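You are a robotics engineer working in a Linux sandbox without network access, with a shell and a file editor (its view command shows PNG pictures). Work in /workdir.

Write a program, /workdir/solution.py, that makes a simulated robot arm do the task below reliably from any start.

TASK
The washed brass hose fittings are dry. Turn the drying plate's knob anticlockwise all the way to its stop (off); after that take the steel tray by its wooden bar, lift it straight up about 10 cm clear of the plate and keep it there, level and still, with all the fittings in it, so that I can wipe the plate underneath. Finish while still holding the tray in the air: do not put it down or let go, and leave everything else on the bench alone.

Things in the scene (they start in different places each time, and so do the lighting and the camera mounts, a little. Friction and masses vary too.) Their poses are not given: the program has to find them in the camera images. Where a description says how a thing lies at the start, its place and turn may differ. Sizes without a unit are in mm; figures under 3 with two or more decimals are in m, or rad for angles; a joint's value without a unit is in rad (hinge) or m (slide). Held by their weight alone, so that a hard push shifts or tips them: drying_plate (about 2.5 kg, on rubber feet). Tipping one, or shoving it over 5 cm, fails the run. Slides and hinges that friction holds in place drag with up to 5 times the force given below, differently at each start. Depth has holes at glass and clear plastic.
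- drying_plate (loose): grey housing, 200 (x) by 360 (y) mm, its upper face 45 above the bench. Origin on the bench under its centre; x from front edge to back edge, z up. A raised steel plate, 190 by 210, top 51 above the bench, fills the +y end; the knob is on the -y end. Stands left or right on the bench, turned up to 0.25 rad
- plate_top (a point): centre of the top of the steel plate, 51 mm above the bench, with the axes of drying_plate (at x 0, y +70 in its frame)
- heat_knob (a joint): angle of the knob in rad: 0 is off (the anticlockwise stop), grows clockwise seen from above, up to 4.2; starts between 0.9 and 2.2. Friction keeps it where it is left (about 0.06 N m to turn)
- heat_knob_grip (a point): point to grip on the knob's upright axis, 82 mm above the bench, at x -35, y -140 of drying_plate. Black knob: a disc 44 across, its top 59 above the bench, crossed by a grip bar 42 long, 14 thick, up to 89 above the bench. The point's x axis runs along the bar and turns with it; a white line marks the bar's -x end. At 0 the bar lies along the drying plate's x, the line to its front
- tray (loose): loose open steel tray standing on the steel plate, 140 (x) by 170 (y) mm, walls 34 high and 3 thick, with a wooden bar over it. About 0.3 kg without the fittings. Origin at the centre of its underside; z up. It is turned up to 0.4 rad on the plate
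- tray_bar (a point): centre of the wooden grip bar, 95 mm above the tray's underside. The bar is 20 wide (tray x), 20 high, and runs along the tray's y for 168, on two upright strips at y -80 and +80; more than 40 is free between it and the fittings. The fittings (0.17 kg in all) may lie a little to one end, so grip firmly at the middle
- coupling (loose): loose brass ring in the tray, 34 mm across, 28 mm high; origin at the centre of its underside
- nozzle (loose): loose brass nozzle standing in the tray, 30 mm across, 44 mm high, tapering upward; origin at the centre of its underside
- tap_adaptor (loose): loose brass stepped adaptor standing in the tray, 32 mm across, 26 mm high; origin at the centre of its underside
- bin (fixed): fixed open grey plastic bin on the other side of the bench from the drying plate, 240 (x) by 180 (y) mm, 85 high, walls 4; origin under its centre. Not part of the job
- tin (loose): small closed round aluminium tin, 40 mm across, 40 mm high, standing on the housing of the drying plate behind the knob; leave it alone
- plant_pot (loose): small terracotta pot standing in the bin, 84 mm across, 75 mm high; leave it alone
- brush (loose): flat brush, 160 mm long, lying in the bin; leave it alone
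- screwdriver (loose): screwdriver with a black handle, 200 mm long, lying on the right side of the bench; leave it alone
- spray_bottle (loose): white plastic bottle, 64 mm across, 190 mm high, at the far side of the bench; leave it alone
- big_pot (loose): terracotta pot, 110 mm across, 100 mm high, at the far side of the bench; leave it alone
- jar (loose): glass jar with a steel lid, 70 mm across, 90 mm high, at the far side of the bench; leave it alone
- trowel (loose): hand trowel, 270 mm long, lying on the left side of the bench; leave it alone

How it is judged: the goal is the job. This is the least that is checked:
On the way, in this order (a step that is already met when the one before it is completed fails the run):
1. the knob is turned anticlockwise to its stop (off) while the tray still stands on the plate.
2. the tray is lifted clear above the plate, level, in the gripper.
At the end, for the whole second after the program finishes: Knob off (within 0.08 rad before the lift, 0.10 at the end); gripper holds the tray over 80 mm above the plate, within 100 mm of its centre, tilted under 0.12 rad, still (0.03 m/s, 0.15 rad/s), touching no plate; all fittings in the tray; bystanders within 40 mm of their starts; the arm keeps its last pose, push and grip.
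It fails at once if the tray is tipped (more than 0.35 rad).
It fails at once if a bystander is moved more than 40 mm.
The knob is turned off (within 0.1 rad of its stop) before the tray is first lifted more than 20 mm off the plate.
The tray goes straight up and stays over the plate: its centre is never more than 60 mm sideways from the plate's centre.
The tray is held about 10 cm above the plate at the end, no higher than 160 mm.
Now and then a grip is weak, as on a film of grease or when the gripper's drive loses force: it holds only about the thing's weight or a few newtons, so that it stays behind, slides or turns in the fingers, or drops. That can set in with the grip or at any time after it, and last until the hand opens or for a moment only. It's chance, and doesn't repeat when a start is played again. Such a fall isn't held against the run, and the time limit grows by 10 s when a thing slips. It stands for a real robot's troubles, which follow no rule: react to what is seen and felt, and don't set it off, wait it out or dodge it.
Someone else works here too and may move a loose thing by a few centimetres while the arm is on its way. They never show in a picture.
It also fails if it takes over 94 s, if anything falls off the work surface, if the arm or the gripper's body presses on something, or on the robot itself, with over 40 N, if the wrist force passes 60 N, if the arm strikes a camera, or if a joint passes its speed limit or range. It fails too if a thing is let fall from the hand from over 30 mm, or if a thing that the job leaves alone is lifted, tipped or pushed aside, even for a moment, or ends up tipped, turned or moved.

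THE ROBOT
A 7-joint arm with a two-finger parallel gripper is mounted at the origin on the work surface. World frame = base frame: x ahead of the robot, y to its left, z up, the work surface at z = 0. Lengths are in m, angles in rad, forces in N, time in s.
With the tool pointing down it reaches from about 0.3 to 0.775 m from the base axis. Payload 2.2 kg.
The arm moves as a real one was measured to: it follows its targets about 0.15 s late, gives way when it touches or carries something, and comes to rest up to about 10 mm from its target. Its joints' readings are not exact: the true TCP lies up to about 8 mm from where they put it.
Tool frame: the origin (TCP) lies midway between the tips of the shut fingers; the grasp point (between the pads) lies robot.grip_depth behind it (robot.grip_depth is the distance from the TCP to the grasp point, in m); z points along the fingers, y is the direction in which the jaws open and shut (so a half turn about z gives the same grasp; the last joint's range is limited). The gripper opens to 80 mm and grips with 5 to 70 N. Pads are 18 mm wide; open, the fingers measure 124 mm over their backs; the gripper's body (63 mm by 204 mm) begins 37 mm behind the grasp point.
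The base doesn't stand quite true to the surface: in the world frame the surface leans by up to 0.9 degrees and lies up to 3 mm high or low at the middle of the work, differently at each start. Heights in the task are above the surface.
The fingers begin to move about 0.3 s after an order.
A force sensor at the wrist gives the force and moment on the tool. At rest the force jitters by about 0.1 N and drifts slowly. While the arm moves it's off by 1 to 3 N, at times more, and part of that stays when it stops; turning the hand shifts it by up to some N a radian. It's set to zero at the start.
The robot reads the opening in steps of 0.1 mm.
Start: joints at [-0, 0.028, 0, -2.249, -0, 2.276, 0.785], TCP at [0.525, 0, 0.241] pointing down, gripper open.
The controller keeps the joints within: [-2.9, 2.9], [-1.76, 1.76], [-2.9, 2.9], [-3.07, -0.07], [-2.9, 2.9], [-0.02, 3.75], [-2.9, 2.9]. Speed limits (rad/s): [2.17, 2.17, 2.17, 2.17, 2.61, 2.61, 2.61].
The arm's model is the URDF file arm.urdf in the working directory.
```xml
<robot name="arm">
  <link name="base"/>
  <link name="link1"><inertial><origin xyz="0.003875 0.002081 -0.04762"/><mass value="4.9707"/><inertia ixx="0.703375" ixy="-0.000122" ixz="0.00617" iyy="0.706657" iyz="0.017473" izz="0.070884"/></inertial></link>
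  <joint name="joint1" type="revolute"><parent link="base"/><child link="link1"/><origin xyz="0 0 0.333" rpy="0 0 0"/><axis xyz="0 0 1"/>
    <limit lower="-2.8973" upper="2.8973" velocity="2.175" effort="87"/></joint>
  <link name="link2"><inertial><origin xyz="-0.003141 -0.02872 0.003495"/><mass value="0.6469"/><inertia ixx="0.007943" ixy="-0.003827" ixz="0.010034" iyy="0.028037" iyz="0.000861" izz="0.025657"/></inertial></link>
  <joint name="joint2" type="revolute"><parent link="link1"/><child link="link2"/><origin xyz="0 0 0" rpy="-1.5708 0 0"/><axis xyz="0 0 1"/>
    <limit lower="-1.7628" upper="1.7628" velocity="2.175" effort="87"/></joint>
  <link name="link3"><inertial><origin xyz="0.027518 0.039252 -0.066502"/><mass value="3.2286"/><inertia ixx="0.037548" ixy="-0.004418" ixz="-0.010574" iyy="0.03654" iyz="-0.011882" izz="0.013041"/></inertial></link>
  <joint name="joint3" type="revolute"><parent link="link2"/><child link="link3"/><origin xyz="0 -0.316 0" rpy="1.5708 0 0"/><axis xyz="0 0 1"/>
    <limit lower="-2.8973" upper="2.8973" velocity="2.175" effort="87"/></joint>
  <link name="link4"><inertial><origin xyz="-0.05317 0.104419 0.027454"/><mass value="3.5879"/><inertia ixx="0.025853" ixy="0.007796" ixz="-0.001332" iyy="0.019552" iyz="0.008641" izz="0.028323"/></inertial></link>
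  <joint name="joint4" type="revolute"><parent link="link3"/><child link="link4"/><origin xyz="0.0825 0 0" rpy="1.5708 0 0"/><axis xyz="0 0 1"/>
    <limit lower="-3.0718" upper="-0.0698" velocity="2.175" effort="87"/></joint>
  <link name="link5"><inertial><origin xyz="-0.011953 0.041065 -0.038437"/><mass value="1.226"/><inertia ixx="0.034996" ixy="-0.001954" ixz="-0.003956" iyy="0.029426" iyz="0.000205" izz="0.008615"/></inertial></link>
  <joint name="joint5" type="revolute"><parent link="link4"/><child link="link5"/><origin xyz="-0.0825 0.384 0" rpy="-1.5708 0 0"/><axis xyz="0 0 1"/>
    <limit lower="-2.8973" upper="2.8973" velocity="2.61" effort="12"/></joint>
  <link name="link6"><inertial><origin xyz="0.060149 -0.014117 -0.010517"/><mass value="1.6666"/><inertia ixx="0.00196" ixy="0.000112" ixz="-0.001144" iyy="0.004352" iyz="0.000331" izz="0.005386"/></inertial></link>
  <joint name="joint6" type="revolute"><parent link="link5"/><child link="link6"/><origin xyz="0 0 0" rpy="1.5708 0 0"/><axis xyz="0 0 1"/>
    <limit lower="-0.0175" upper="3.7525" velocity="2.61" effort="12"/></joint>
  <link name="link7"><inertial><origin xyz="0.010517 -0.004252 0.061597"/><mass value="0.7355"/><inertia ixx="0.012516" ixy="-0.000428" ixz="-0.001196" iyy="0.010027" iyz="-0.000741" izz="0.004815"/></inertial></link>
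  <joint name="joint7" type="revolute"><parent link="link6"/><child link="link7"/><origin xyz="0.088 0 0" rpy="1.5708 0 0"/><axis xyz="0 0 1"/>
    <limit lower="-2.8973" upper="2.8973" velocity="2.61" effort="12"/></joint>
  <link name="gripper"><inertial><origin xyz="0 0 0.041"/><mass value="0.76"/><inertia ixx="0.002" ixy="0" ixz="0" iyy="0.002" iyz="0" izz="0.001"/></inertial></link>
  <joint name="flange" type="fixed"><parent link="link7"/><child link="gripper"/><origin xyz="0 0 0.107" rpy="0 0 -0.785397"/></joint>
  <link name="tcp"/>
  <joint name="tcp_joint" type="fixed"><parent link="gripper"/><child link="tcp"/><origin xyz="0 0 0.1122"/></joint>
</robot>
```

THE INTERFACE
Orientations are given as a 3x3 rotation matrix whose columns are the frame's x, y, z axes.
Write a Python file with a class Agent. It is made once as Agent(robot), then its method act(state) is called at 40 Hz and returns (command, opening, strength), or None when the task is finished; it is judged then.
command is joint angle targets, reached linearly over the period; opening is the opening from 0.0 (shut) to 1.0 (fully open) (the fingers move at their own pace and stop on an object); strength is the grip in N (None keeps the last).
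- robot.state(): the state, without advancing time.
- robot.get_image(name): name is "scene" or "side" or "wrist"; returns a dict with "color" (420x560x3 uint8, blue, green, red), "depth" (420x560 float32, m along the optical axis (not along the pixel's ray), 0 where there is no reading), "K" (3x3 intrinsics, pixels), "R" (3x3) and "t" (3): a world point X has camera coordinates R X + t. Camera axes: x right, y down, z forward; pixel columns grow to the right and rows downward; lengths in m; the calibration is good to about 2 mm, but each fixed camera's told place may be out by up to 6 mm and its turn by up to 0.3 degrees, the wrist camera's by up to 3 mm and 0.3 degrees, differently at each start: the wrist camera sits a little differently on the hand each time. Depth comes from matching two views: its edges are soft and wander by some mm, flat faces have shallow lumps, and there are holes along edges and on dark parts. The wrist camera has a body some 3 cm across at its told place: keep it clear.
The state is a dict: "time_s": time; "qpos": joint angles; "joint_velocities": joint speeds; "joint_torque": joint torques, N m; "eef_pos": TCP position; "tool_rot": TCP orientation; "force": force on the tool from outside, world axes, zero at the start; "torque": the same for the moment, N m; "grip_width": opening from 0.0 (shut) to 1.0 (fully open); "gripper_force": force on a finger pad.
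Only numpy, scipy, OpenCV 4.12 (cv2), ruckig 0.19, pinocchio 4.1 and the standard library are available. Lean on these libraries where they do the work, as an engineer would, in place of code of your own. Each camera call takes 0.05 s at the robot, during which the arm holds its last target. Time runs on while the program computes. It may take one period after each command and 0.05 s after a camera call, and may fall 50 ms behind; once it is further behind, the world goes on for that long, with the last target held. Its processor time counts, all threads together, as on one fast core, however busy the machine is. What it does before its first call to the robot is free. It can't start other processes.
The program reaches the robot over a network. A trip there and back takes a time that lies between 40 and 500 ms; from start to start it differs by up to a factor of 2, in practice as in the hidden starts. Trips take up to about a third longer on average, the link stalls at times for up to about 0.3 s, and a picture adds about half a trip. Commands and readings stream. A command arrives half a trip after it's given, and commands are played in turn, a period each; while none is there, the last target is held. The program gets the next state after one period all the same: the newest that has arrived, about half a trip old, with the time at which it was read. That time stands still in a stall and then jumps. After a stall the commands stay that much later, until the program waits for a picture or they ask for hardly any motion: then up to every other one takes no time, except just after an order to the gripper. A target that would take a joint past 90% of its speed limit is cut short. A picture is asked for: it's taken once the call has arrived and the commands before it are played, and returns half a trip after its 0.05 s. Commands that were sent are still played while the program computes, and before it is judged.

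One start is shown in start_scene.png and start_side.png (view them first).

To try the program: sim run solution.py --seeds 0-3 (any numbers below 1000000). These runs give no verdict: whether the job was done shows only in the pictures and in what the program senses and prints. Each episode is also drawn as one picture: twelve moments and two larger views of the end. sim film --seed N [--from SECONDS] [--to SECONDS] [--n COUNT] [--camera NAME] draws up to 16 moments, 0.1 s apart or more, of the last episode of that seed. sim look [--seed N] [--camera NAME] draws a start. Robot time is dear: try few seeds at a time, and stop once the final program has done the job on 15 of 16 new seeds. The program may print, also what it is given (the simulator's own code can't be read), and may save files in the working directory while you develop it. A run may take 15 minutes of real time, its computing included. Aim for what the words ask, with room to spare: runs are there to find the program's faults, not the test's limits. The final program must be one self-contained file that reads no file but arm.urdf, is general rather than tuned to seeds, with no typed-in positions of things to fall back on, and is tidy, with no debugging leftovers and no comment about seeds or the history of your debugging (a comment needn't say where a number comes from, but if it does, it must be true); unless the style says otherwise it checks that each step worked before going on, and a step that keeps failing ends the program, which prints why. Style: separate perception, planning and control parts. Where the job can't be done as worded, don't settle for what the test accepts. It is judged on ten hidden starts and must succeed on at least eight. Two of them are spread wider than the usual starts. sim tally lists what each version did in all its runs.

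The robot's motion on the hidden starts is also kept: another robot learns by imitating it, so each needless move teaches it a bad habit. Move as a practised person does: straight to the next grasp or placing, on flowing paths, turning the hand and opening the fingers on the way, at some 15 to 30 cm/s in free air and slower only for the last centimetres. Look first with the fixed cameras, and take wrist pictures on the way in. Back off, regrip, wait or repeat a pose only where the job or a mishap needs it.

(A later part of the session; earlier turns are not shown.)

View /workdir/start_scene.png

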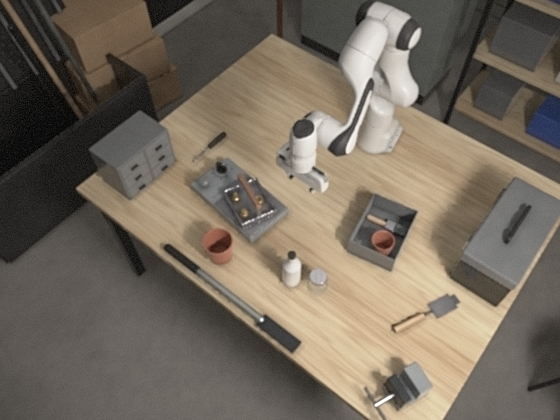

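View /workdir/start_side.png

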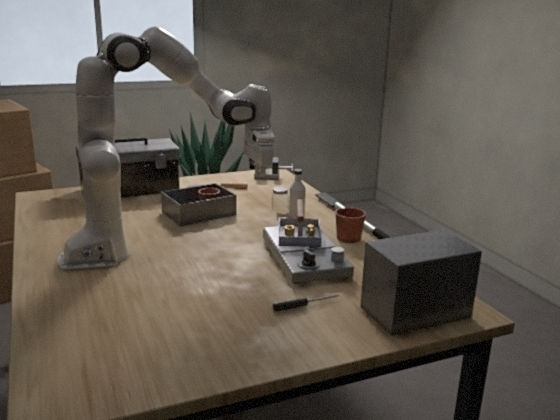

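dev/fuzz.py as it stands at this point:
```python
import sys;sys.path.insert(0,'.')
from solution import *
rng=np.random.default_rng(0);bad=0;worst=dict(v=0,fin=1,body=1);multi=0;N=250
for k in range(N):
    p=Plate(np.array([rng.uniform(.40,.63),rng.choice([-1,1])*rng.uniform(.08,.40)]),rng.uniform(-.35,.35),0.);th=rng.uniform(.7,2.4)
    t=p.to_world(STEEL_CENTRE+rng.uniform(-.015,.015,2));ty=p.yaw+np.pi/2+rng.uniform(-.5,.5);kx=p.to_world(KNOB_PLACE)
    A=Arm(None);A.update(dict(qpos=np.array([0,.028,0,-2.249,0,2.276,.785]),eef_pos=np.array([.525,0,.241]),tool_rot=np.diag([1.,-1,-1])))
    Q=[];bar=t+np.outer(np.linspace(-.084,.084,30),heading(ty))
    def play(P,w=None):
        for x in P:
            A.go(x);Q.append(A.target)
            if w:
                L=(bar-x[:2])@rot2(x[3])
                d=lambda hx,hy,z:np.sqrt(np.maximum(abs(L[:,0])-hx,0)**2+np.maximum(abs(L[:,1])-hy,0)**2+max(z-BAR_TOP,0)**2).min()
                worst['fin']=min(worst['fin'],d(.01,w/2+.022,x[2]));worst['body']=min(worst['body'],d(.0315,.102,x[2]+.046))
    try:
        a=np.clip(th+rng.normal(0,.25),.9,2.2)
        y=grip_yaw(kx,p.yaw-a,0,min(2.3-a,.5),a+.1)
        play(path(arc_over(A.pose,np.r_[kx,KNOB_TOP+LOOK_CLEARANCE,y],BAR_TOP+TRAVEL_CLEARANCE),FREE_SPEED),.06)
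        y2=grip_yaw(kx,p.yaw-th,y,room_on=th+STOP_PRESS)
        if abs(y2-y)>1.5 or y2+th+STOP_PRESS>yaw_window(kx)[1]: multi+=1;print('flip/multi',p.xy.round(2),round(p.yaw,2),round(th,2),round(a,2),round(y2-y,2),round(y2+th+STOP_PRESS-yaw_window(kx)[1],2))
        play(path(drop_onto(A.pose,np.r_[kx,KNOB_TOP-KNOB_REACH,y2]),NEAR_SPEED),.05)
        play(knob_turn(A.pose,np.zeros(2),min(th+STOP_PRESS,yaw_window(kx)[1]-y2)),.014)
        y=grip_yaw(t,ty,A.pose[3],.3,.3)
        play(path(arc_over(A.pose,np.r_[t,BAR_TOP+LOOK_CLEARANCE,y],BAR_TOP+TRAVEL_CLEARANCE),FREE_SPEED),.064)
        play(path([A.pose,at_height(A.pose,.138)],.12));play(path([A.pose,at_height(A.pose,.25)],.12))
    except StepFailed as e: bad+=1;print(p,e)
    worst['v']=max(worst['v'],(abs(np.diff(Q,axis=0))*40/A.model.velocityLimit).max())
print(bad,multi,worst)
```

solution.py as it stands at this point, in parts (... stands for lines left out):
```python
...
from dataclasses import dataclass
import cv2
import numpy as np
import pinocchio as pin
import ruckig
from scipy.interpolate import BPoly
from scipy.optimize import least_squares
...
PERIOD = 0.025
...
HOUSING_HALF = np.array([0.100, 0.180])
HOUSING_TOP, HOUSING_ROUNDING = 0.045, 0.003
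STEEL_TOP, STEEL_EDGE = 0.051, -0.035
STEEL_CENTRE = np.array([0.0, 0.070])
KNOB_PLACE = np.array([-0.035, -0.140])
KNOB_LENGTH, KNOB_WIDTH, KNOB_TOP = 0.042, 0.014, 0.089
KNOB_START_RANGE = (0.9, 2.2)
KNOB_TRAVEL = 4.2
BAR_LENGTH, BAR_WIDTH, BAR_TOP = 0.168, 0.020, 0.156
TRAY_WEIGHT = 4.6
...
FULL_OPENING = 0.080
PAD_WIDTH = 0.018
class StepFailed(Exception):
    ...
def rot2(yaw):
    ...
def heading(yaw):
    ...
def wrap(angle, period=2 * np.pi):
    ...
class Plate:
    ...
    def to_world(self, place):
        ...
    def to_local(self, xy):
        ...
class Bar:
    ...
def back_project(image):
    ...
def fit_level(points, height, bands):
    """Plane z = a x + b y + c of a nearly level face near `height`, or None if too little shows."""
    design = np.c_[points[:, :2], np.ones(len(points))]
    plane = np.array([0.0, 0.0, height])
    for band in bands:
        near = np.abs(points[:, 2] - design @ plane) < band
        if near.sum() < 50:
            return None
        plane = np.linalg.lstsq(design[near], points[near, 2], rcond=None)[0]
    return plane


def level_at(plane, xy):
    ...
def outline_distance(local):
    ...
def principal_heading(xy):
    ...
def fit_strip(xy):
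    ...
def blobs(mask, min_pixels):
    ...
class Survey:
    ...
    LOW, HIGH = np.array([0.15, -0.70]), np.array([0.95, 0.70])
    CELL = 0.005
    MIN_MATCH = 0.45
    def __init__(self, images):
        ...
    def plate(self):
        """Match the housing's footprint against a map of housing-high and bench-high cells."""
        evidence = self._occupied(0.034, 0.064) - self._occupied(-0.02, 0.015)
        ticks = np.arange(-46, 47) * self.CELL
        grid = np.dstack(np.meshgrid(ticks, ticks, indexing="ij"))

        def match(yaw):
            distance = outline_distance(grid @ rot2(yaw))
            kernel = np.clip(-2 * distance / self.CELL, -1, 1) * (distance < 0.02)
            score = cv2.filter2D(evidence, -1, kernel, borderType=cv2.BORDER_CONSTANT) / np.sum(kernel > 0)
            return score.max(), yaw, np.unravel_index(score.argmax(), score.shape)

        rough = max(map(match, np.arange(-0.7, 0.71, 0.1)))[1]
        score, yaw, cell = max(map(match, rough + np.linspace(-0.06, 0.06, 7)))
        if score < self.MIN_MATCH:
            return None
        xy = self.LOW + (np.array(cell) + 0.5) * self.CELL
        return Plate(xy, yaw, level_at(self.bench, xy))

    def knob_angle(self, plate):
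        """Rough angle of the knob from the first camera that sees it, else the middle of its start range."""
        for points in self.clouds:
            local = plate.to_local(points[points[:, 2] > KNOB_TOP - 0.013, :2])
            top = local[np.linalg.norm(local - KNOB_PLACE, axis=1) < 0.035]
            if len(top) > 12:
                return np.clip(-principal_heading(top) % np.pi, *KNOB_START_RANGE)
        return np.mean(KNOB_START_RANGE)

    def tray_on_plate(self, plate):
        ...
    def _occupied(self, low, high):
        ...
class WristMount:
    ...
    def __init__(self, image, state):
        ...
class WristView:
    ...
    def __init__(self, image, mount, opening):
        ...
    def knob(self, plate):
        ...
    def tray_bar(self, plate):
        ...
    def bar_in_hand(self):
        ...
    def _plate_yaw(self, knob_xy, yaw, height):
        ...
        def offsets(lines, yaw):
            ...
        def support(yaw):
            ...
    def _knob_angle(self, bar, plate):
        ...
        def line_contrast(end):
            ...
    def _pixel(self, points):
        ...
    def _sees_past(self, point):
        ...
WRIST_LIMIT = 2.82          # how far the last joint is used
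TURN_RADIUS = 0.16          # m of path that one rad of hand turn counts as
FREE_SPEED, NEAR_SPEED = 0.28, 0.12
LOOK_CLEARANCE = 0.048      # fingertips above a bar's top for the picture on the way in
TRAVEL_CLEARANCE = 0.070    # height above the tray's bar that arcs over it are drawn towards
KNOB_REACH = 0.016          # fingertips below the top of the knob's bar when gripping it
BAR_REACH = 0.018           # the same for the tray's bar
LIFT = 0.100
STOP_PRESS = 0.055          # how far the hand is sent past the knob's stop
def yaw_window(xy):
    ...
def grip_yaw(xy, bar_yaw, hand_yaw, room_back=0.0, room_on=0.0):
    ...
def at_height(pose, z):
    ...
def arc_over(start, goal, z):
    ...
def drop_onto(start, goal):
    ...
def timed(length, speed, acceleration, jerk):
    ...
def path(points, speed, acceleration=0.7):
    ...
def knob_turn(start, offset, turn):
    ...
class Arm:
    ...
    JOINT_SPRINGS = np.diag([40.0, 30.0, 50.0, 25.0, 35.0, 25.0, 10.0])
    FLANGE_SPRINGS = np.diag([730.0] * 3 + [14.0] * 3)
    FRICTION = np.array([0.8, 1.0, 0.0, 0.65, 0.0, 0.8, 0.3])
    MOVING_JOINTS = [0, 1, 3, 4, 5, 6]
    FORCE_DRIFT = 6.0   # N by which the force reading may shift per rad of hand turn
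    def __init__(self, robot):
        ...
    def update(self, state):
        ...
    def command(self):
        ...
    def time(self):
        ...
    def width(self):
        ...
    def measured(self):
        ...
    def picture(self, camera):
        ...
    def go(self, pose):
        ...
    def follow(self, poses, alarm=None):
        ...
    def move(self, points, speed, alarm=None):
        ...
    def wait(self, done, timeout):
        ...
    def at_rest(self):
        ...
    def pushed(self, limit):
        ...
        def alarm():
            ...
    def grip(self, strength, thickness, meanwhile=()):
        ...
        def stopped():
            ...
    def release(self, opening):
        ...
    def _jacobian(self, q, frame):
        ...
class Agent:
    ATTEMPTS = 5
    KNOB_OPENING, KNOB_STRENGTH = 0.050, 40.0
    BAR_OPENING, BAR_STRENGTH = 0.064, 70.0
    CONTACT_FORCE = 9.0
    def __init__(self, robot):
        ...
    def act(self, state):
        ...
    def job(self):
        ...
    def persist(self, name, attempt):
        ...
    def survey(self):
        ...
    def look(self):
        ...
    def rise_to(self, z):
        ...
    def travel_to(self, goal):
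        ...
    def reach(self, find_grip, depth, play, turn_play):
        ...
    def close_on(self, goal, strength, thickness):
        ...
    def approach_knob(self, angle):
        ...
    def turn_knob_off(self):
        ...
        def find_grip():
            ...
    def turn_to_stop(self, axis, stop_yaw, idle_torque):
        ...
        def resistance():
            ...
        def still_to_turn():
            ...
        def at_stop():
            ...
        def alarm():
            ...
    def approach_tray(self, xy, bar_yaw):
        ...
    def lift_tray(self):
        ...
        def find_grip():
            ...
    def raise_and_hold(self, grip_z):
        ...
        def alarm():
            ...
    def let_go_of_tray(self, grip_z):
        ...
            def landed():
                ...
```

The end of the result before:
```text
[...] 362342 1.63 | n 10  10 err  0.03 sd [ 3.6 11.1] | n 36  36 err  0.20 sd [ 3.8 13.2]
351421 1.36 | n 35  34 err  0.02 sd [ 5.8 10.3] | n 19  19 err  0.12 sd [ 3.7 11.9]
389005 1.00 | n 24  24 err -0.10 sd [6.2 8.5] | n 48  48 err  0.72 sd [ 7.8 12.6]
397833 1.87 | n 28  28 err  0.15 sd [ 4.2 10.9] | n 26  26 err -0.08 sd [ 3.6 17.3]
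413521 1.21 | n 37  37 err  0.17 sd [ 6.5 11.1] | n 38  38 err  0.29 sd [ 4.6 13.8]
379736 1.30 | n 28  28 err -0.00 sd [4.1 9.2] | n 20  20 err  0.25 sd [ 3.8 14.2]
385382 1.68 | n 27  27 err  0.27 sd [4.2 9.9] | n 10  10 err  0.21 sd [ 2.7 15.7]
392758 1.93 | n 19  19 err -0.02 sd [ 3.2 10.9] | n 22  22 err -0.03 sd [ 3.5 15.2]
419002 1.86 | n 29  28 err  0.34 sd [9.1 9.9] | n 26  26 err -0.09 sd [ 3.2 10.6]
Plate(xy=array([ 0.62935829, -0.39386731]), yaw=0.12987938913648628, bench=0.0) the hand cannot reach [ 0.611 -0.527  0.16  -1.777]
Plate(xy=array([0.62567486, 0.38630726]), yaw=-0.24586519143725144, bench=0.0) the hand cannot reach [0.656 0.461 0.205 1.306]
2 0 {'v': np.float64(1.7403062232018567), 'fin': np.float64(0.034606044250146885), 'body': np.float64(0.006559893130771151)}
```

```bash
cd /workdir; python - <<'E'
s=open('/workdir/solution.py').read()
def rep(a,b):
    global s
    assert s.count(a)==1,a
    s=s.replace(a,b)
rep('''            if len(top) > 12:
                return np.clip(-principal_heading(top) % np.pi, *KNOB_START_RANGE)
''','''            if len(top) > 8:
                narrow, wide = np.linalg.eigvalsh(np.cov(top.T))
                if wide > 1.7 * narrow:
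                    return np.clip(-principal_heading(top) % np.pi, *KNOB_START_RANGE)
''')
rep("from the first camera that sees it, else","from the first camera that sees its bar, else")
rep('''    AAA''' if 0 else '''            return None
        xy = self.LOW''','''            return None
        xy = self.LOW''')
open('/workdir/solution.py','w').write(s)
E
sed -i 's/^    A=Arm(None)/    if max(np.linalg.norm(t),np.linalg.norm(kx))>.775: continue\n    A=Arm(None)/' dev/fuzz.py; python dev/fuzz.py; awk 'length>120' solution.py; sed -n '/^class Agent/,$p' solution.py
```

```text
0 0 {'v': np.float64(0.6927907600300197), 'fin': np.float64(0.03288971885430673), 'body': np.float64(0.006412220562327474)}
class Agent:
    ATTEMPTS = 5
    KNOB_OPENING, KNOB_STRENGTH = 0.050, 40.0
    BAR_OPENING, BAR_STRENGTH = 0.064, 70.0
    CONTACT_FORCE = 9.0

    def __init__(self, robot):
        self.arm = Arm(robot)
        self.plate = self.mount = None
        self.steps = self.job()

    def act(self, state):
        self.arm.update(state)
        try:
            next(self.steps)
        except StopIteration:
            return None
        except StepFailed as failure:
            print(f"Giving up: {failure}.")
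            return None
        return self.arm.command()

    def job(self):
        knob_angle, (tray_place, tray_yaw) = self.survey()
        yield from self.approach_knob(knob_angle)
        yield from self.persist("turning the knob off", self.turn_knob_off)
        yield from self.approach_tray(self.plate.to_world(tray_place), self.plate.yaw + tray_yaw)
        yield from self.persist("lifting the tray", self.lift_tray)

    def persist(self, name, attempt):
        """Repeat an attempt, which returns its trouble or None, until it works."""
        for _ in range(self.ATTEMPTS):
            trouble = yield from attempt()
            if not trouble:
                return
            print(f"{self.arm.time:.1f} s, {name}: {trouble}.")
        raise StepFailed(f"{name} failed {self.ATTEMPTS} times")

    def survey(self):
        """Find the plate; return the knob's rough angle and the tray's rough pose on the plate."""
        arm = self.arm
        for _ in range(self.ATTEMPTS):
            scene, asked = arm.picture("scene"), arm.time
            side = arm.picture("side")
            arm.round_trip = arm.time - asked
            survey = Survey([scene, side])
            self.plate = survey.plate()
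            if self.plate:
                break
        else:
            raise StepFailed("the fixed cameras do not show the drying plate")
        found = survey.knob_angle(self.plate), survey.tray_on_plate(self.plate)
        self.mount = WristMount(arm.picture("wrist"), arm.state)
        return found

    def look(self):
        return WristView(self.arm.picture("wrist"), self.mount, self.arm.width)

    def rise_to(self, z):
        yield from self.arm.move([at_height(self.arm.pose, max(z, self.arm.pose[2]))], FREE_SPEED)

    def travel_to(self, goal):
        arm = self.arm
        points = arc_over(arm.pose, goal, self.plate.bench + BAR_TOP + TRAVEL_CLEARANCE)
        trouble = yield from arm.follow(path(points, FREE_SPEED), arm.pushed(2 * self.CONTACT_FORCE))
        if trouble:
            raise StepFailed(f"{trouble} on its way")

    def reach(self, find_grip, depth, play, turn_play):
        """Bring the open fingers round a bar, checking on arrival that it is still there.

        `find_grip` takes a picture and gives the grip pose, which lies `depth` below the bar's top.
        The hand has arrived if it is within `play` and `turn_play` of it.
        Returns (grip pose, None), or (None, trouble) with the hand backed off for a new look.
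        """
        arm = self.arm
        blocked = None
        for _ in range(3):
            goal = find_grip()
            if goal is None:
                yield from self.rise_to(min(arm.pose[2] + 0.05, self.plate.bench + BAR_TOP + 0.12))
                return None, "it does not show in the wrist picture"
            miss = goal - arm.measured
            lined_up = np.linalg.norm(miss[:2]) < play and abs(miss[3]) < turn_play
            if lined_up and miss[2] > -0.012 and not (blocked and blocked()):
                return goal, None
            above = goal[2] + depth + 0.015
            if arm.pose[2] < above:
                yield from self.rise_to(above + 0.01)
            blocked = arm.pushed(self.CONTACT_FORCE)
            yield from arm.follow(path(drop_onto(arm.pose, goal), NEAR_SPEED), blocked)
        yield from self.rise_to(goal[2] + depth + LOOK_CLEARANCE)
        return None, "the fingers do not get round it"

    def close_on(self, goal, strength, thickness):
        """Grip a bar, making the last of the adjustment while the fingers start to close."""
        trim = path([self.arm.pose, goal], NEAR_SPEED)
        overlap = round(0.35 / PERIOD)
        yield from self.arm.follow(trim[:-overlap])
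        return (yield from self.arm.grip(strength, thickness, trim[-overlap:]))

    # The knob.

    def approach_knob(self, angle):
        xy = self.plate.to_world(KNOB_PLACE)
        slack = KNOB_START_RANGE[1] + 0.1 - angle
        yaw = grip_yaw(xy, self.plate.yaw - angle, self.arm.pose[3], min(slack, 0.5), angle + 0.1)
        self.arm.opening = self.KNOB_OPENING
        yield from self.travel_to(np.r_[xy, self.plate.bench + KNOB_TOP + LOOK_CLEARANCE, yaw])

    def turn_knob_off(self):
        arm = self.arm
        to_stop = 0.0

        def find_grip():
            nonlocal to_stop
            found = self.look().knob(self.plate)
            if found is None:
                return None
            bar, to_stop, self.plate = found
            yaw = grip_yaw(bar.xy, bar.yaw, arm.pose[3], room_on=to_stop + STOP_PRESS)
            return np.r_[bar.xy, bar.top - KNOB_REACH, yaw]

        goal, trouble = yield from self.reach(find_grip, KNOB_REACH, 0.008, 0.9)
        if trouble:
            return trouble
        idle_torque = arm.state["torque"][2]
        if (yield from self.close_on(goal, self.KNOB_STRENGTH, KNOB_WIDTH)):
            trouble = yield from self.turn_to_stop(goal[:2], goal[3] + to_stop, idle_torque)
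        else:
            trouble = f"the fingers stopped at {arm.width * 1000:.0f} mm"
        yield from arm.release(self.KNOB_OPENING if trouble else self.BAR_OPENING)
        if trouble:
            yield from arm.wait(lambda: arm.width > self.KNOB_OPENING - 0.003, 1.0)
        return trouble

    def turn_to_stop(self, axis, stop_yaw, idle_torque):
        """Turn the gripped knob until the wrist feels the stop where the plate's pose says it is."""
        arm = self.arm
        seated, pushed = arm.width, arm.pushed(1.5 * self.CONTACT_FORCE)
        start_yaw, drags = arm.measured[3], []

        def resistance():
            return idle_torque - arm.state["torque"][2]

        def still_to_turn():
            """The knob lags the hand by the angle at which it holds the pads apart."""
            return stop_yaw - arm.measured[3] + max(arm.width - seated, 0.0) / PAD_WIDTH

        def at_stop():
            drag = np.median(drags) if len(drags) > 5 else 0.3
            return resistance() > drag + 0.15 and still_to_turn() < 0.05

        def alarm():
            if start_yaw + 0.1 < arm.measured[3] < stop_yaw - 0.1:
                drags.append(resistance())
            if abs(arm.width - seated) > 0.002:
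                return "the knob slipped in the fingers"
            if resistance() > 1.5:
                return "the knob jams"
            return pushed()

        for press in (STOP_PRESS, 2 * STOP_PRESS, 3 * STOP_PRESS):
            end_yaw = min(stop_yaw + press, yaw_window(axis)[1])
            if end_yaw <= arm.pose[3]:
                continue
            along = heading(arm.measured[3])
            offset = along * (along @ (arm.measured[:2] - axis))
            trouble = yield from arm.follow(knob_turn(arm.pose, offset, end_yaw - arm.pose[3]), alarm)
            if not trouble:
                rested = arm.at_rest()
                yield from arm.wait(lambda: at_stop() or alarm() or rested(), 1.5)
                trouble = alarm()
            if at_stop():
                print(f"{arm.time:.1f} s: the knob is at its stop ({resistance():.2f} N m).")
                return None
            if trouble:
                return trouble
        return "the stop was not reached"

    # The tray.

    def approach_tray(self, xy, bar_yaw):
        yaw = grip_yaw(xy, bar_yaw, self.arm.pose[3], 0.3, 0.3)
        yield from self.travel_to(np.r_[xy, self.plate.bench + BAR_TOP + LOOK_CLEARANCE, yaw])

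    def lift_tray(self):
        arm = self.arm

        def find_grip():
            bar = self.look().tray_bar(self.plate)
            return bar and np.r_[bar.xy, bar.top - BAR_REACH, grip_yaw(bar.xy, bar.yaw, arm.pose[3])]

        goal, trouble = yield from self.reach(find_grip, BAR_REACH, 0.012, 0.2)
        if trouble:
            return trouble
        if (yield from self.close_on(goal, self.BAR_STRENGTH, BAR_WIDTH)):
            trouble = yield from self.raise_and_hold(goal[2])
        else:
            trouble = f"the fingers stopped at {arm.width * 1000:.0f} mm"
        if trouble:
            yield from self.let_go_of_tray(goal[2])
        return trouble

    def raise_and_hold(self, grip_z):
        """Lift the gripped tray straight up, and check that it hangs level and firm in the fingers."""
        arm = self.arm
        seated, pushed = arm.width, arm.pushed(3 * self.CONTACT_FORCE)

        def alarm():
            if abs(arm.width - seated) > 0.003:
                return "the bar slipped in the fingers"
            if arm.state["gripper_force"] < 0.8 * self.BAR_STRENGTH:
                return "the grip went weak"
            return pushed()

        arm.load = TRAY_WEIGHT
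        trouble = yield from arm.follow(path([arm.pose, at_height(arm.pose, grip_z + LIFT)], 0.15, 0.4), alarm)
        if trouble:
            return trouble
        previous = None
        for _ in range(4):
            seat = self.look().bar_in_hand()
            if alarm():
                return alarm()
            if seat is None:
                return "the bar is not in the hand"
            depth, tilt = seat
            if depth < BAR_REACH - 0.005 or abs(tilt) > 0.06:
                return f"the tray slid {(BAR_REACH - depth) * 1000:.0f} mm and turned {tilt:.2f} rad in the fingers"
            if previous and abs(depth - previous[0]) < 0.0007 and abs(tilt - previous[1]) < 0.01:
                height = arm.measured[2] - grip_z - (BAR_REACH - depth)
                print(f"{arm.time:.1f} s: the tray is held {height * 1000:.0f} mm above the plate.")
                return None
            previous = seat
            yield
        return "the tray keeps creeping in the fingers"

    def let_go_of_tray(self, grip_z):
        """Set the tray down if it is still in the fingers, open them, and get ready to look again."""
        arm = self.arm
        if arm.width > BAR_WIDTH / 2:
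            before = arm.state["force"][2]

            def landed():
                return arm.width < BAR_WIDTH / 2 or arm.state["force"][2] - before > TRAY_WEIGHT + 5.0

            arm.load = 0.0
            if arm.pose[2] > grip_z + 0.001:
                yield from arm.move([at_height(arm.pose, grip_z)], NEAR_SPEED, landed)
                yield from arm.wait(arm.at_rest(), 1.0)
        lost = arm.width < BAR_WIDTH / 2
        yield from arm.release(self.BAR_OPENING)
        if lost:
            yield from self.rise_to(grip_z + BAR_REACH + LOOK_CLEARANCE)
        yield from arm.wait(lambda: arm.width > self.BAR_OPENING - 0.003, 1.5)
```

```bash
cd /workdir; cat > dev/t4.py <<'E'
import pickle,sys,glob;sys.path.insert(0,'.')
from solution import *
for f in glob.glob('data/r_*'):
    log,pics,pl=pickle.load(open(f,'rb'));p=Plate(**pl)
    P=np.vstack([back_project(pics[i][1]).reshape(-1,3) for i in(0,1)]);P=P[(P[:,2]>.112+p.bench)&(P[:,2]<.21)&(P[:,0]>.25)]
    L=p.to_local(P[:,:2]);P=P[outline_distance(L)>.01]
    d=np.linalg.norm(P[:,:2]-p.to_world(KNOB_PLACE),axis=1);i=np.argsort(d)[15]
    Q=P[P[:,2]>.175+p.bench];e=np.linalg.norm(Q[:,:2]-p.to_world(STEEL_CENTRE),axis=1);j=np.argsort(e)[8]
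    R=P[(P[:,1]<-.45)&(P[:,0]<.9)]
    print(p.to_world(KNOB_PLACE).round(2),'%.3f'%d[i],P[i].round(2),'| tray %.3f'%e[j],Q[j].round(2),'box y',np.percentile(R[:,1],99.5).round(2))
E
python dev/t4.py; sed -i 's/One wrist picture as points in the world and in the tool.s frame, the gripper left out of the former\./One wrist picture as points in the tool'"'"'s frame and, with the gripper left out, in the world./' solution.py; sim run solution.py --seeds 100-107 | grep -v printed: | sed 's/(forces smoothed.*limit)//'
```

```text
[ 0.46 -0.43] 0.225 [ 0.62 -0.58  0.12] | tray 0.274 [0.44 0.06 0.2 ] box y -0.57
[ 0.51 -0.  ] 0.261 [0.76 0.06 0.17] | tray 0.215 [0.77 0.07 0.19] box y -0.57
[ 0.55 -0.44] 0.158 [ 0.62 -0.58  0.13] | tray 0.352 [ 0.65 -0.57  0.18] box y -0.57
[ 0.51 -0.01] 0.263 [ 0.77 -0.04  0.12] | tray 0.323 [ 0.78 -0.03  0.19] box y -0.57
[ 0.39 -0.35] 0.321 [ 0.61 -0.58  0.12] | tray 0.214 [0.45 0.07 0.2 ] box y -0.57
[ 0.46 -0.39] 0.239 [ 0.63 -0.57  0.13] | tray 0.201 [0.48 0.01 0.19] box y -0.57
[ 0.5  -0.02] 0.216 [0.71 0.01 0.13] | tray 0.230 [0.74 0.02 0.19] box y -0.57
[ 0.49 -0.27] 0.316 [ 0.63 -0.56  0.13] | tray 0.326 [0.77 0.1  0.18] box y -0.56
[ 0.52 -0.02] 0.236 [0.75 0.03 0.14] | tray 0.210 [0.75 0.06 0.19] box y -0.57
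[ 0.49 -0.32] 0.284 [ 0.62 -0.57  0.12] | tray 0.288 [0.79 0.03 0.19] box y -0.58
[0.48 0.08] 0.252 [0.73 0.02 0.12] | tray 0.311 [0.74 0.02 0.19] box y -0.57
[0.44 0.2 ] 0.192 [0.63 0.24 0.13] | tray 0.173 [0.37 0.57 0.19] box y -0.58
[ 0.52 -0.03] 0.229 [0.74 0.05 0.12] | tray 0.181 [0.75 0.08 0.19] box y -0.56
[ 0.41 -0.26] 0.366 [ 0.61 -0.57  0.13] | tray 0.328 [0.78 0.06 0.18] box y -0.57
seed 100: ran (17.07 s, 0.11 s of it while the program computed)
  peaks : {'wrist_N': 5.78, 'joint_speed': 0.6}
    7.8 s: the knob is at its stop (0.48 N m).
    15.7 s: the tray is held 103 mm above the plate.
seed 101: ran (18.37 s, 0.1 s of it while the program computed)
  peaks : {'wrist_N': 6.87, 'joint_speed': 0.49}
    8.5 s: the knob is at its stop (0.50 N m).
    16.9 s: the tray is held 102 mm above the plate.
seed 102: ran (17.13 s, 0.1 s of it while the program computed)
  peaks : {'wrist_N': 11.68, 'joint_speed': 0.59}
    8.0 s: the knob is at its stop (0.49 N m).
    15.7 s: the tray is held 101 mm above the plate.
seed 103: ran (17.3 s, 0.11 s of it while the program computed)
  peaks : {'wrist_N': 5.41, 'joint_speed': 0.54}
    8.6 s: the knob is at its stop (0.44 N m).
    15.9 s: the tray is held 103 mm above the plate.
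seed 104: ran (15.73 s, 0.09 s of it while the program computed)
  peaks : {'wrist_N': 6.65, 'joint_speed': 0.62}
    6.9 s: the knob is at its stop (0.30 N m).
    14.3 s: the tray is held 102 mm above the plate.
seed 105: ran (16.44 s, 0.09 s of it while the program computed)
  peaks : {'wrist_N': 11.95, 'joint_speed': 0.64}
    7.4 s: the knob is at its stop (0.27 N m).
    15.1 s: the tray is held 103 mm above the plate.
seed 106: ran (16.77 s, 0.1 s of it while the program computed)
  peaks : {'wrist_N': 6.32, 'joint_speed': 0.6}
    8.2 s: the knob is at its stop (0.47 N m).
    15.4 s: the tray is held 102 mm above the plate.
seed 107: ran (17.88 s, 0.1 s of it while the program computed)
  peaks : {'wrist_N': 10.87, 'joint_speed': 0.64}
    8.4 s: the knob is at its stop (0.38 N m).
    16.4 s: the tray is held 101 mm above the plate.
seed 100 drawn, picture: /workdir/pics/film_38_100.png
seed 101 drawn, picture: /workdir/pics/film_38_101.png
seed 102 drawn, picture: /workdir/pics/film_38_102.png
seed 103 drawn, picture: /workdir/pics/film_38_103.png
seed 104 drawn, picture: /workdir/pics/film_38_104.png
seed 105 drawn, picture: /workdir/pics/film_38_105.png
seed 106 drawn, picture: /workdir/pics/film_38_106.png
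seed 107 drawn, picture: /workdir/pics/film_38_107.png
8 run
```

```bash
cd /workdir; sim run solution.py --seeds 108-115 | grep -v -e printed: -e drawn | sed 's/(forces smoothed.*limit)//'; python - <<'E'
import cv2,glob,numpy as np
ims=[cv2.imread(glob.glob(f'/workdir/pics/film_*_{s}.png')[0])[675:] for s in range(100,116)]
for k in(0,1):
    t=[cv2.resize(i,(900,338),interpolation=cv2.INTER_AREA) for i in ims[8*k:8*k+8]]
    cv2.imwrite(f'/workdir/pics/end{k}.png',np.vstack([np.hstack(t[i:i+2]) for i in range(0,8,2)]))
E
```

View /workdir/pics/end0.png

View /workdir/pics/end1.png

```text
seed 108: ran (16.68 s, 0.1 s of it while the program computed)
  peaks : {'wrist_N': 10.65, 'joint_speed': 0.62}
    7.7 s: the knob is at its stop (0.42 N m).
    15.3 s: the tray is held 103 mm above the plate.
seed 109: ran (18.22 s, 0.11 s of it while the program computed)
  peaks : {'wrist_N': 6.31, 'joint_speed': 0.59}
    8.7 s: the knob is at its stop (0.47 N m).
    16.8 s: the tray is held 101 mm above the plate.
seed 110: ran (17.7 s, 0.12 s of it while the program computed)
  peaks : {'wrist_N': 6.63, 'joint_speed': 0.53}
    8.6 s: the knob is at its stop (0.47 N m).
    16.3 s: the tray is held 102 mm above the plate.
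seed 111: ran (16.32 s, 0.1 s of it while the program computed)
  peaks : {'wrist_N': 9.1, 'joint_speed': 0.65}
    7.5 s: the knob is at its stop (0.51 N m).
    14.9 s: the tray is held 102 mm above the plate.
seed 112: ran (16.35 s, 0.09 s of it while the program computed)
  peaks : {'wrist_N': 7.29, 'joint_speed': 0.53}
    7.6 s: the knob is at its stop (0.31 N m).
    14.9 s: the tray is held 103 mm above the plate.
seed 113: ran (16.27 s, 0.08 s of it while the program computed)
  peaks : {'wrist_N': 10.92, 'joint_speed': 0.67}
    7.6 s: the knob is at its stop (0.32 N m).
    14.9 s: the tray is held 102 mm above the plate.
seed 114: ran (18.21 s, 0.14 s of it while the program computed)
  peaks : {'wrist_N': 5.81, 'joint_speed': 0.54}
    9.1 s: the knob is at its stop (0.44 N m).
    16.8 s: the tray is held 104 mm above the plate.
seed 115: ran (19.07 s, 0.11 s of it while the program computed)
  peaks : {'wrist_N': 7.75, 'joint_speed': 0.54}
    10.0 s: the knob is at its stop (0.28 N m).
    17.7 s: the tray is held 101 mm above the plate.
8 run
```

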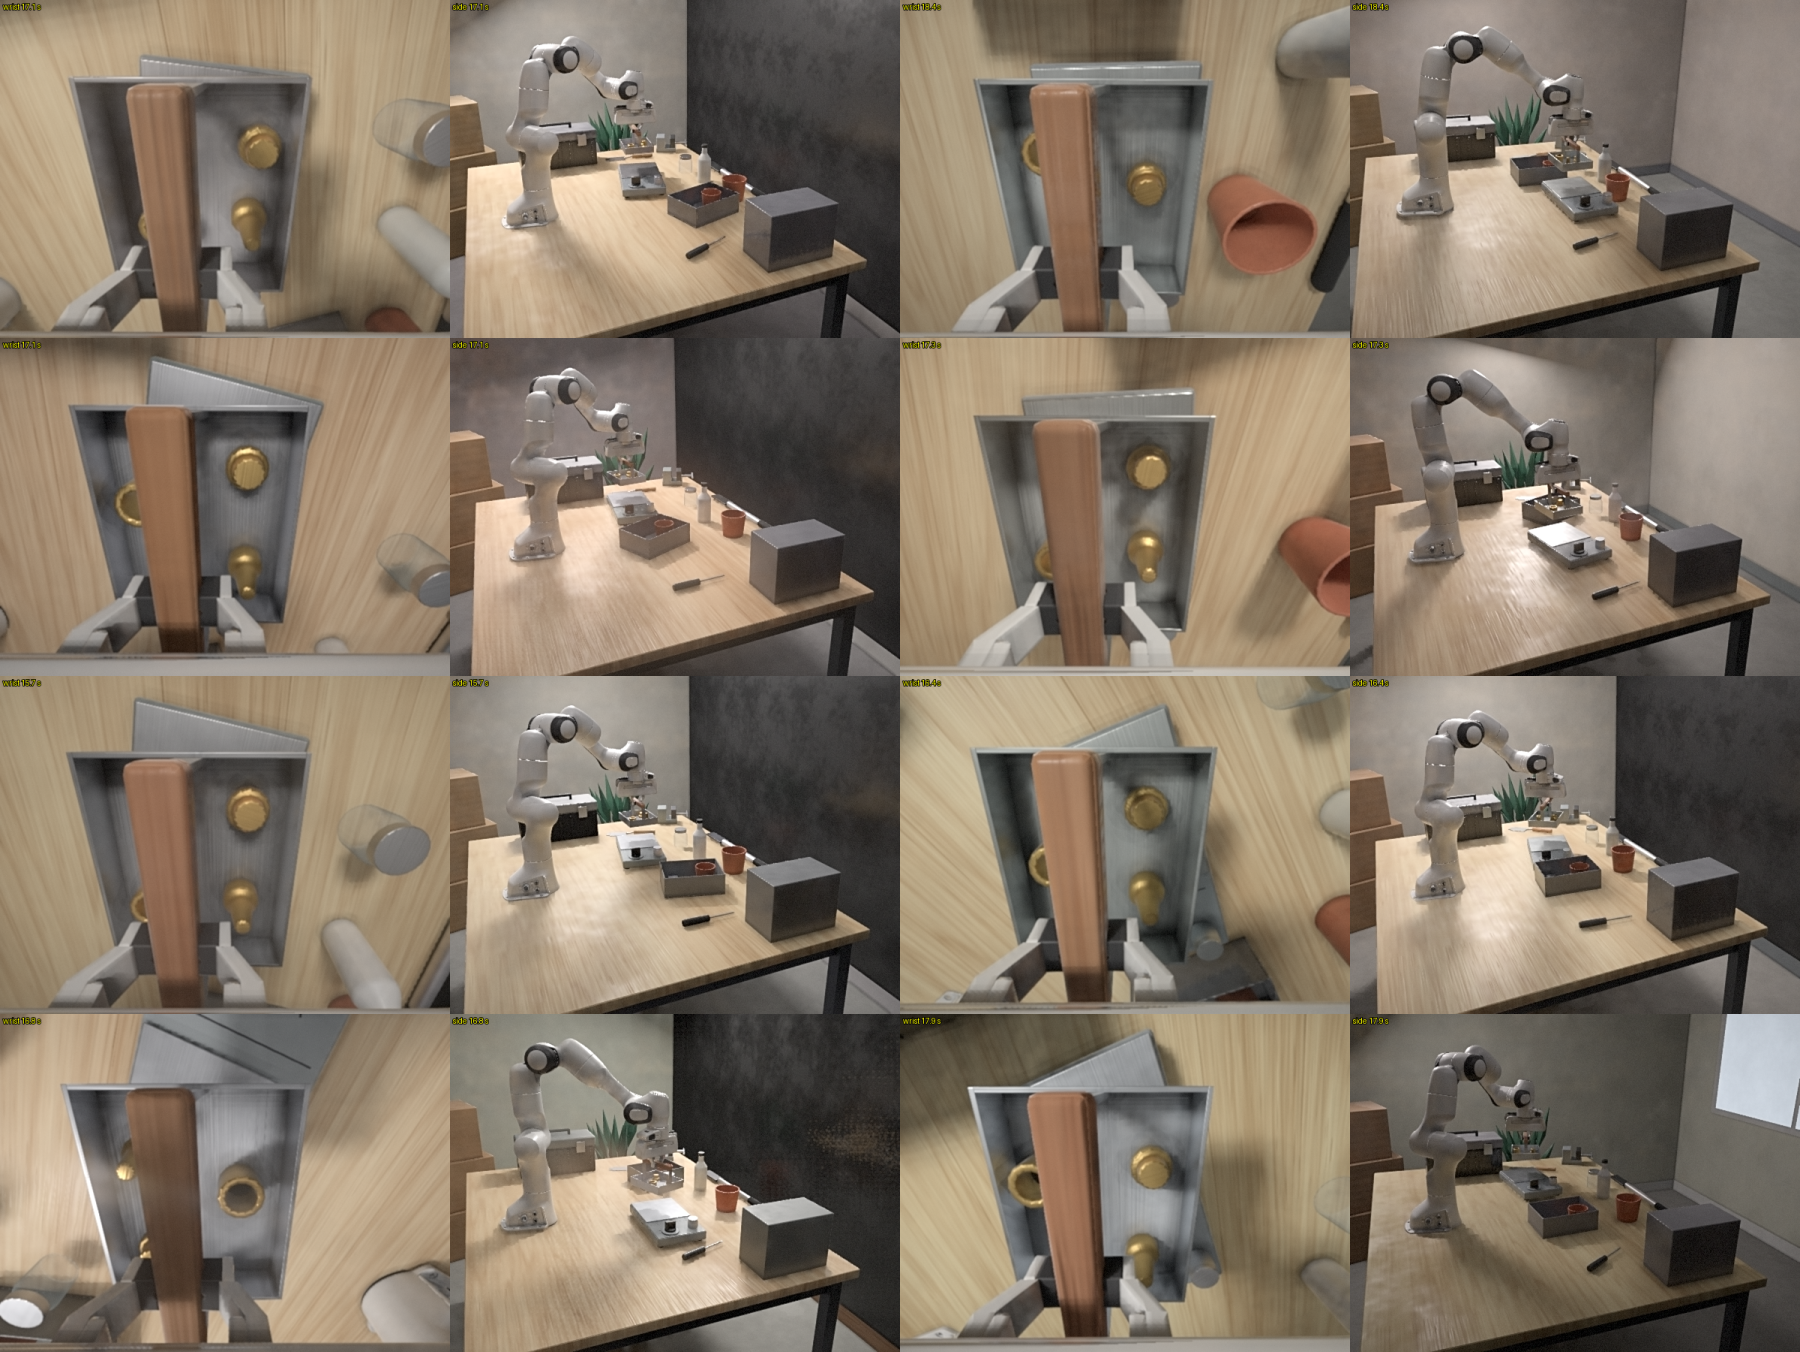

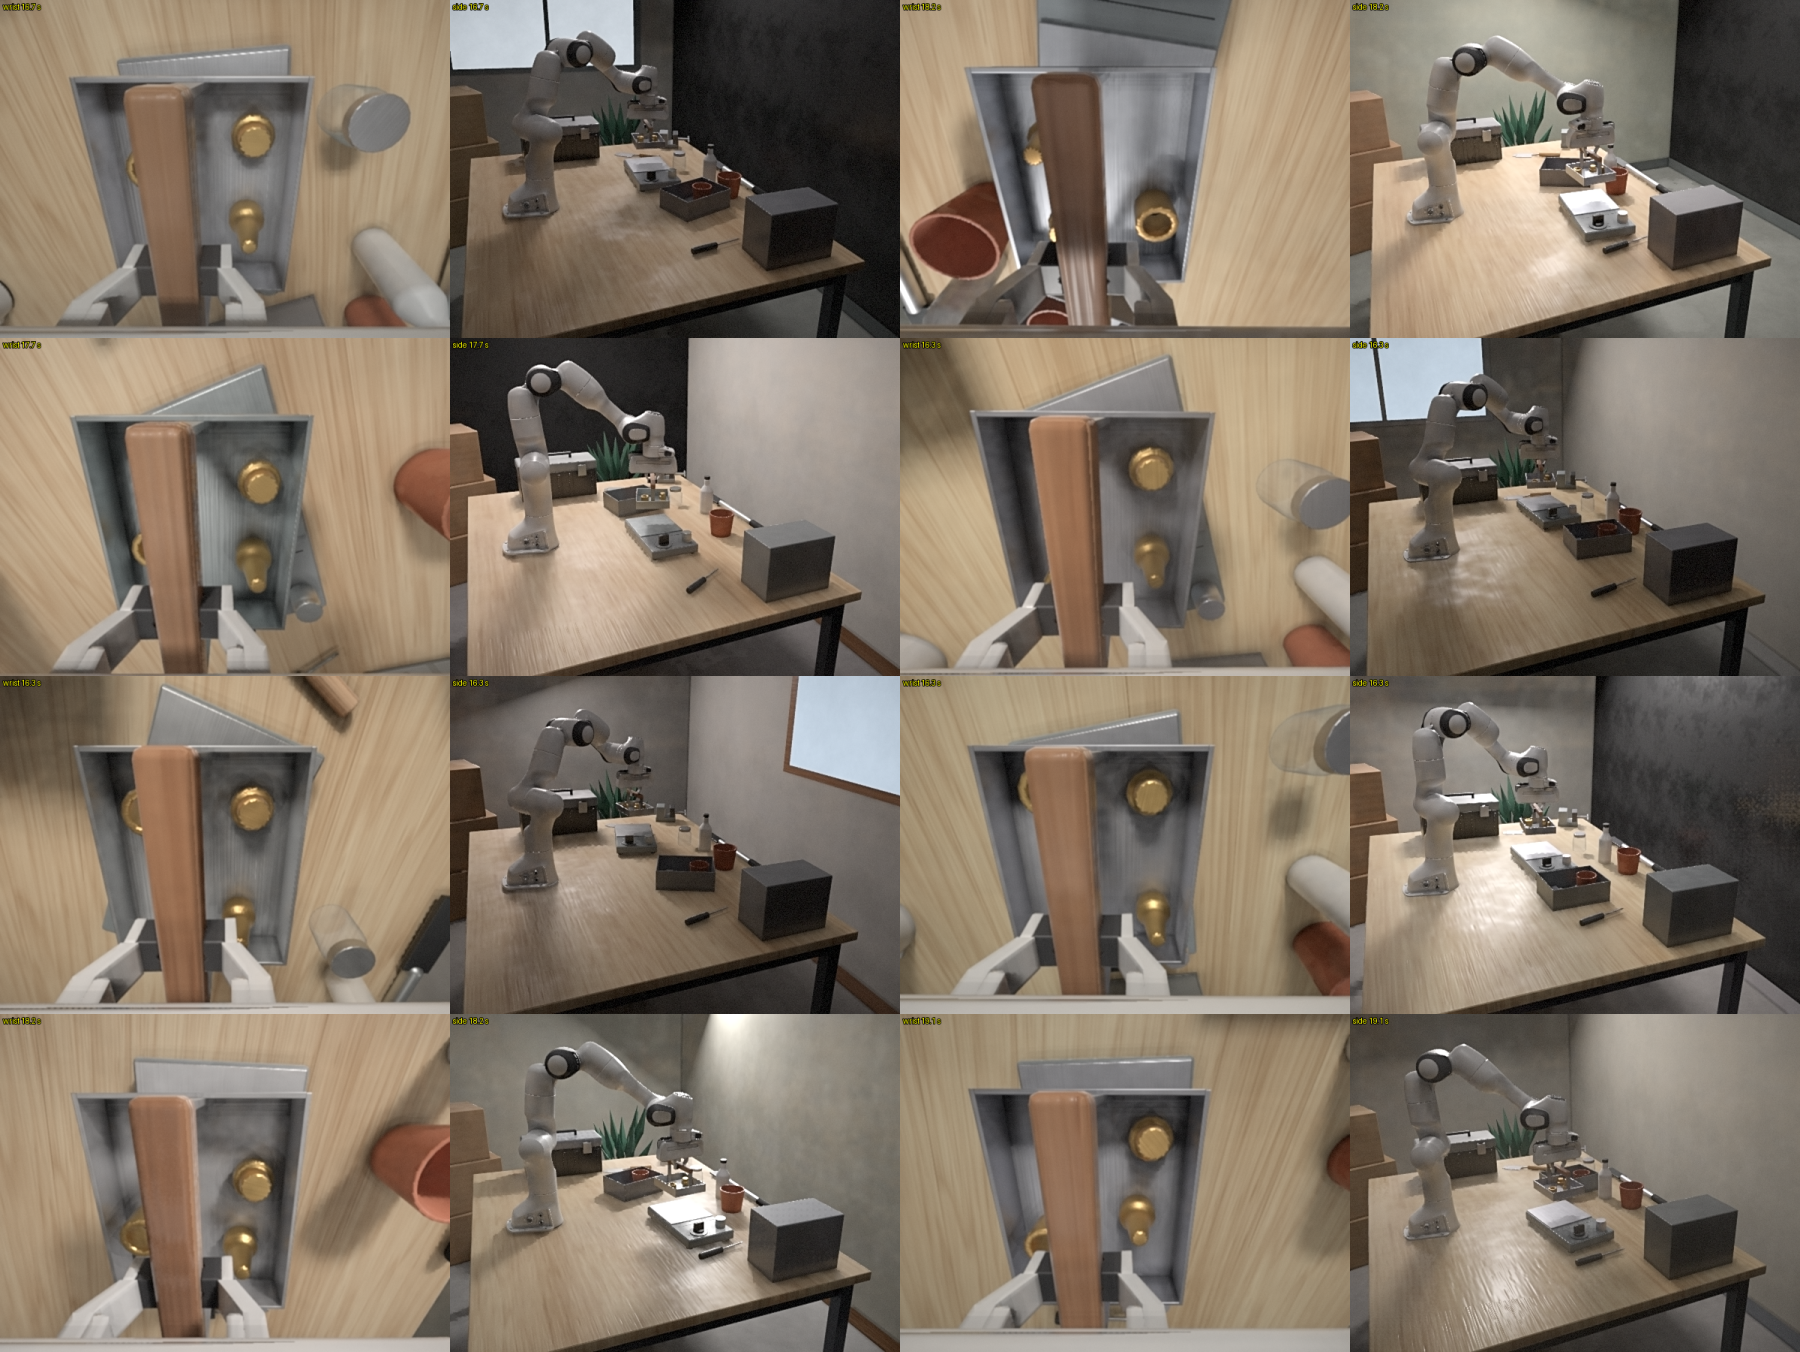

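```bash
cd /workdir; cp solution.py dev/dip.py; cat >> dev/dip.py <<'E'

_A=Agent
class Agent(_A):
    weak=0
    def act(s,st):
        r=super().act(st)
        if r is None: return r
        q,o,f=r
        if s.weak==0 and f==70 and o==0 and s.arm.pose[2]>s.plate.bench+.18: s.weak=1
        if s.weak==1:
            if o>0: s.weak=2
            else: f=5
        return q,o,f
E
sim run dev/dip.py --seeds 101; sim tally | tail -12; python -c "import ast;ast.parse(open('solution.py').read())"; grep -n -i -E "seed|debug|pickle|open\(" solution.py
```

```text
seed 101: ran (24.04 s, 0.09 s of it while the program computed)
  peaks (forces smoothed over 0.04 s; joint_speed as a share of its limit): {'wrist_N': 6.89, 'joint_speed': 0.49}
  printed:
    8.5 s: the knob is at its stop (0.54 N m).
    18.4 s, lifting the tray: the grip went weak.
    22.6 s: the tray is held 102 mm above the plate.
seed 101 drawn, picture: /workdir/pics/film_47_101.png
1 run
version 1, dev/grab.py: 12 runs, on seeds 0-11; peak wrist force 0 N, highest fall 0 mm, largest shift of a thing to be left alone 0 mm
version 2, dev/explore.py: 4 runs, on seeds 0-1,6-7; peak wrist force 2 N, highest fall 0 mm, largest shift of a thing to be left alone 0 mm
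version 3, dev/logged.py: 2 runs, on seeds 0-1; peak wrist force 12 N, highest fall 0 mm, largest shift of a thing to be left alone 0 mm
version 4, dev/logged.py: 8 runs, on seeds 2-9; peak wrist force 15 N, highest fall 0 mm, largest shift of a thing to be left alone 0 mm
version 5, dev/fault.py: 2 runs, on seeds 10-11; peak wrist force 12 N, highest fall 63 mm, largest shift of a thing to be left alone 0 mm
version 6, dev/fault.py: 2 runs, on seeds 12-13; peak wrist force 22 N, highest fall 0 mm, largest shift of a thing to be left alone 0 mm
version 7, solution.py as it stands: 16 runs, on seeds 100-115; peak wrist force 12 N, highest fall 0 mm, largest shift of a thing to be left alone 0 mm
version 8, dev/dip.py: 1 runs, on seeds 101; peak wrist force 7 N, highest fall 1 mm, largest shift of a thing to be left alone 0 mm
```

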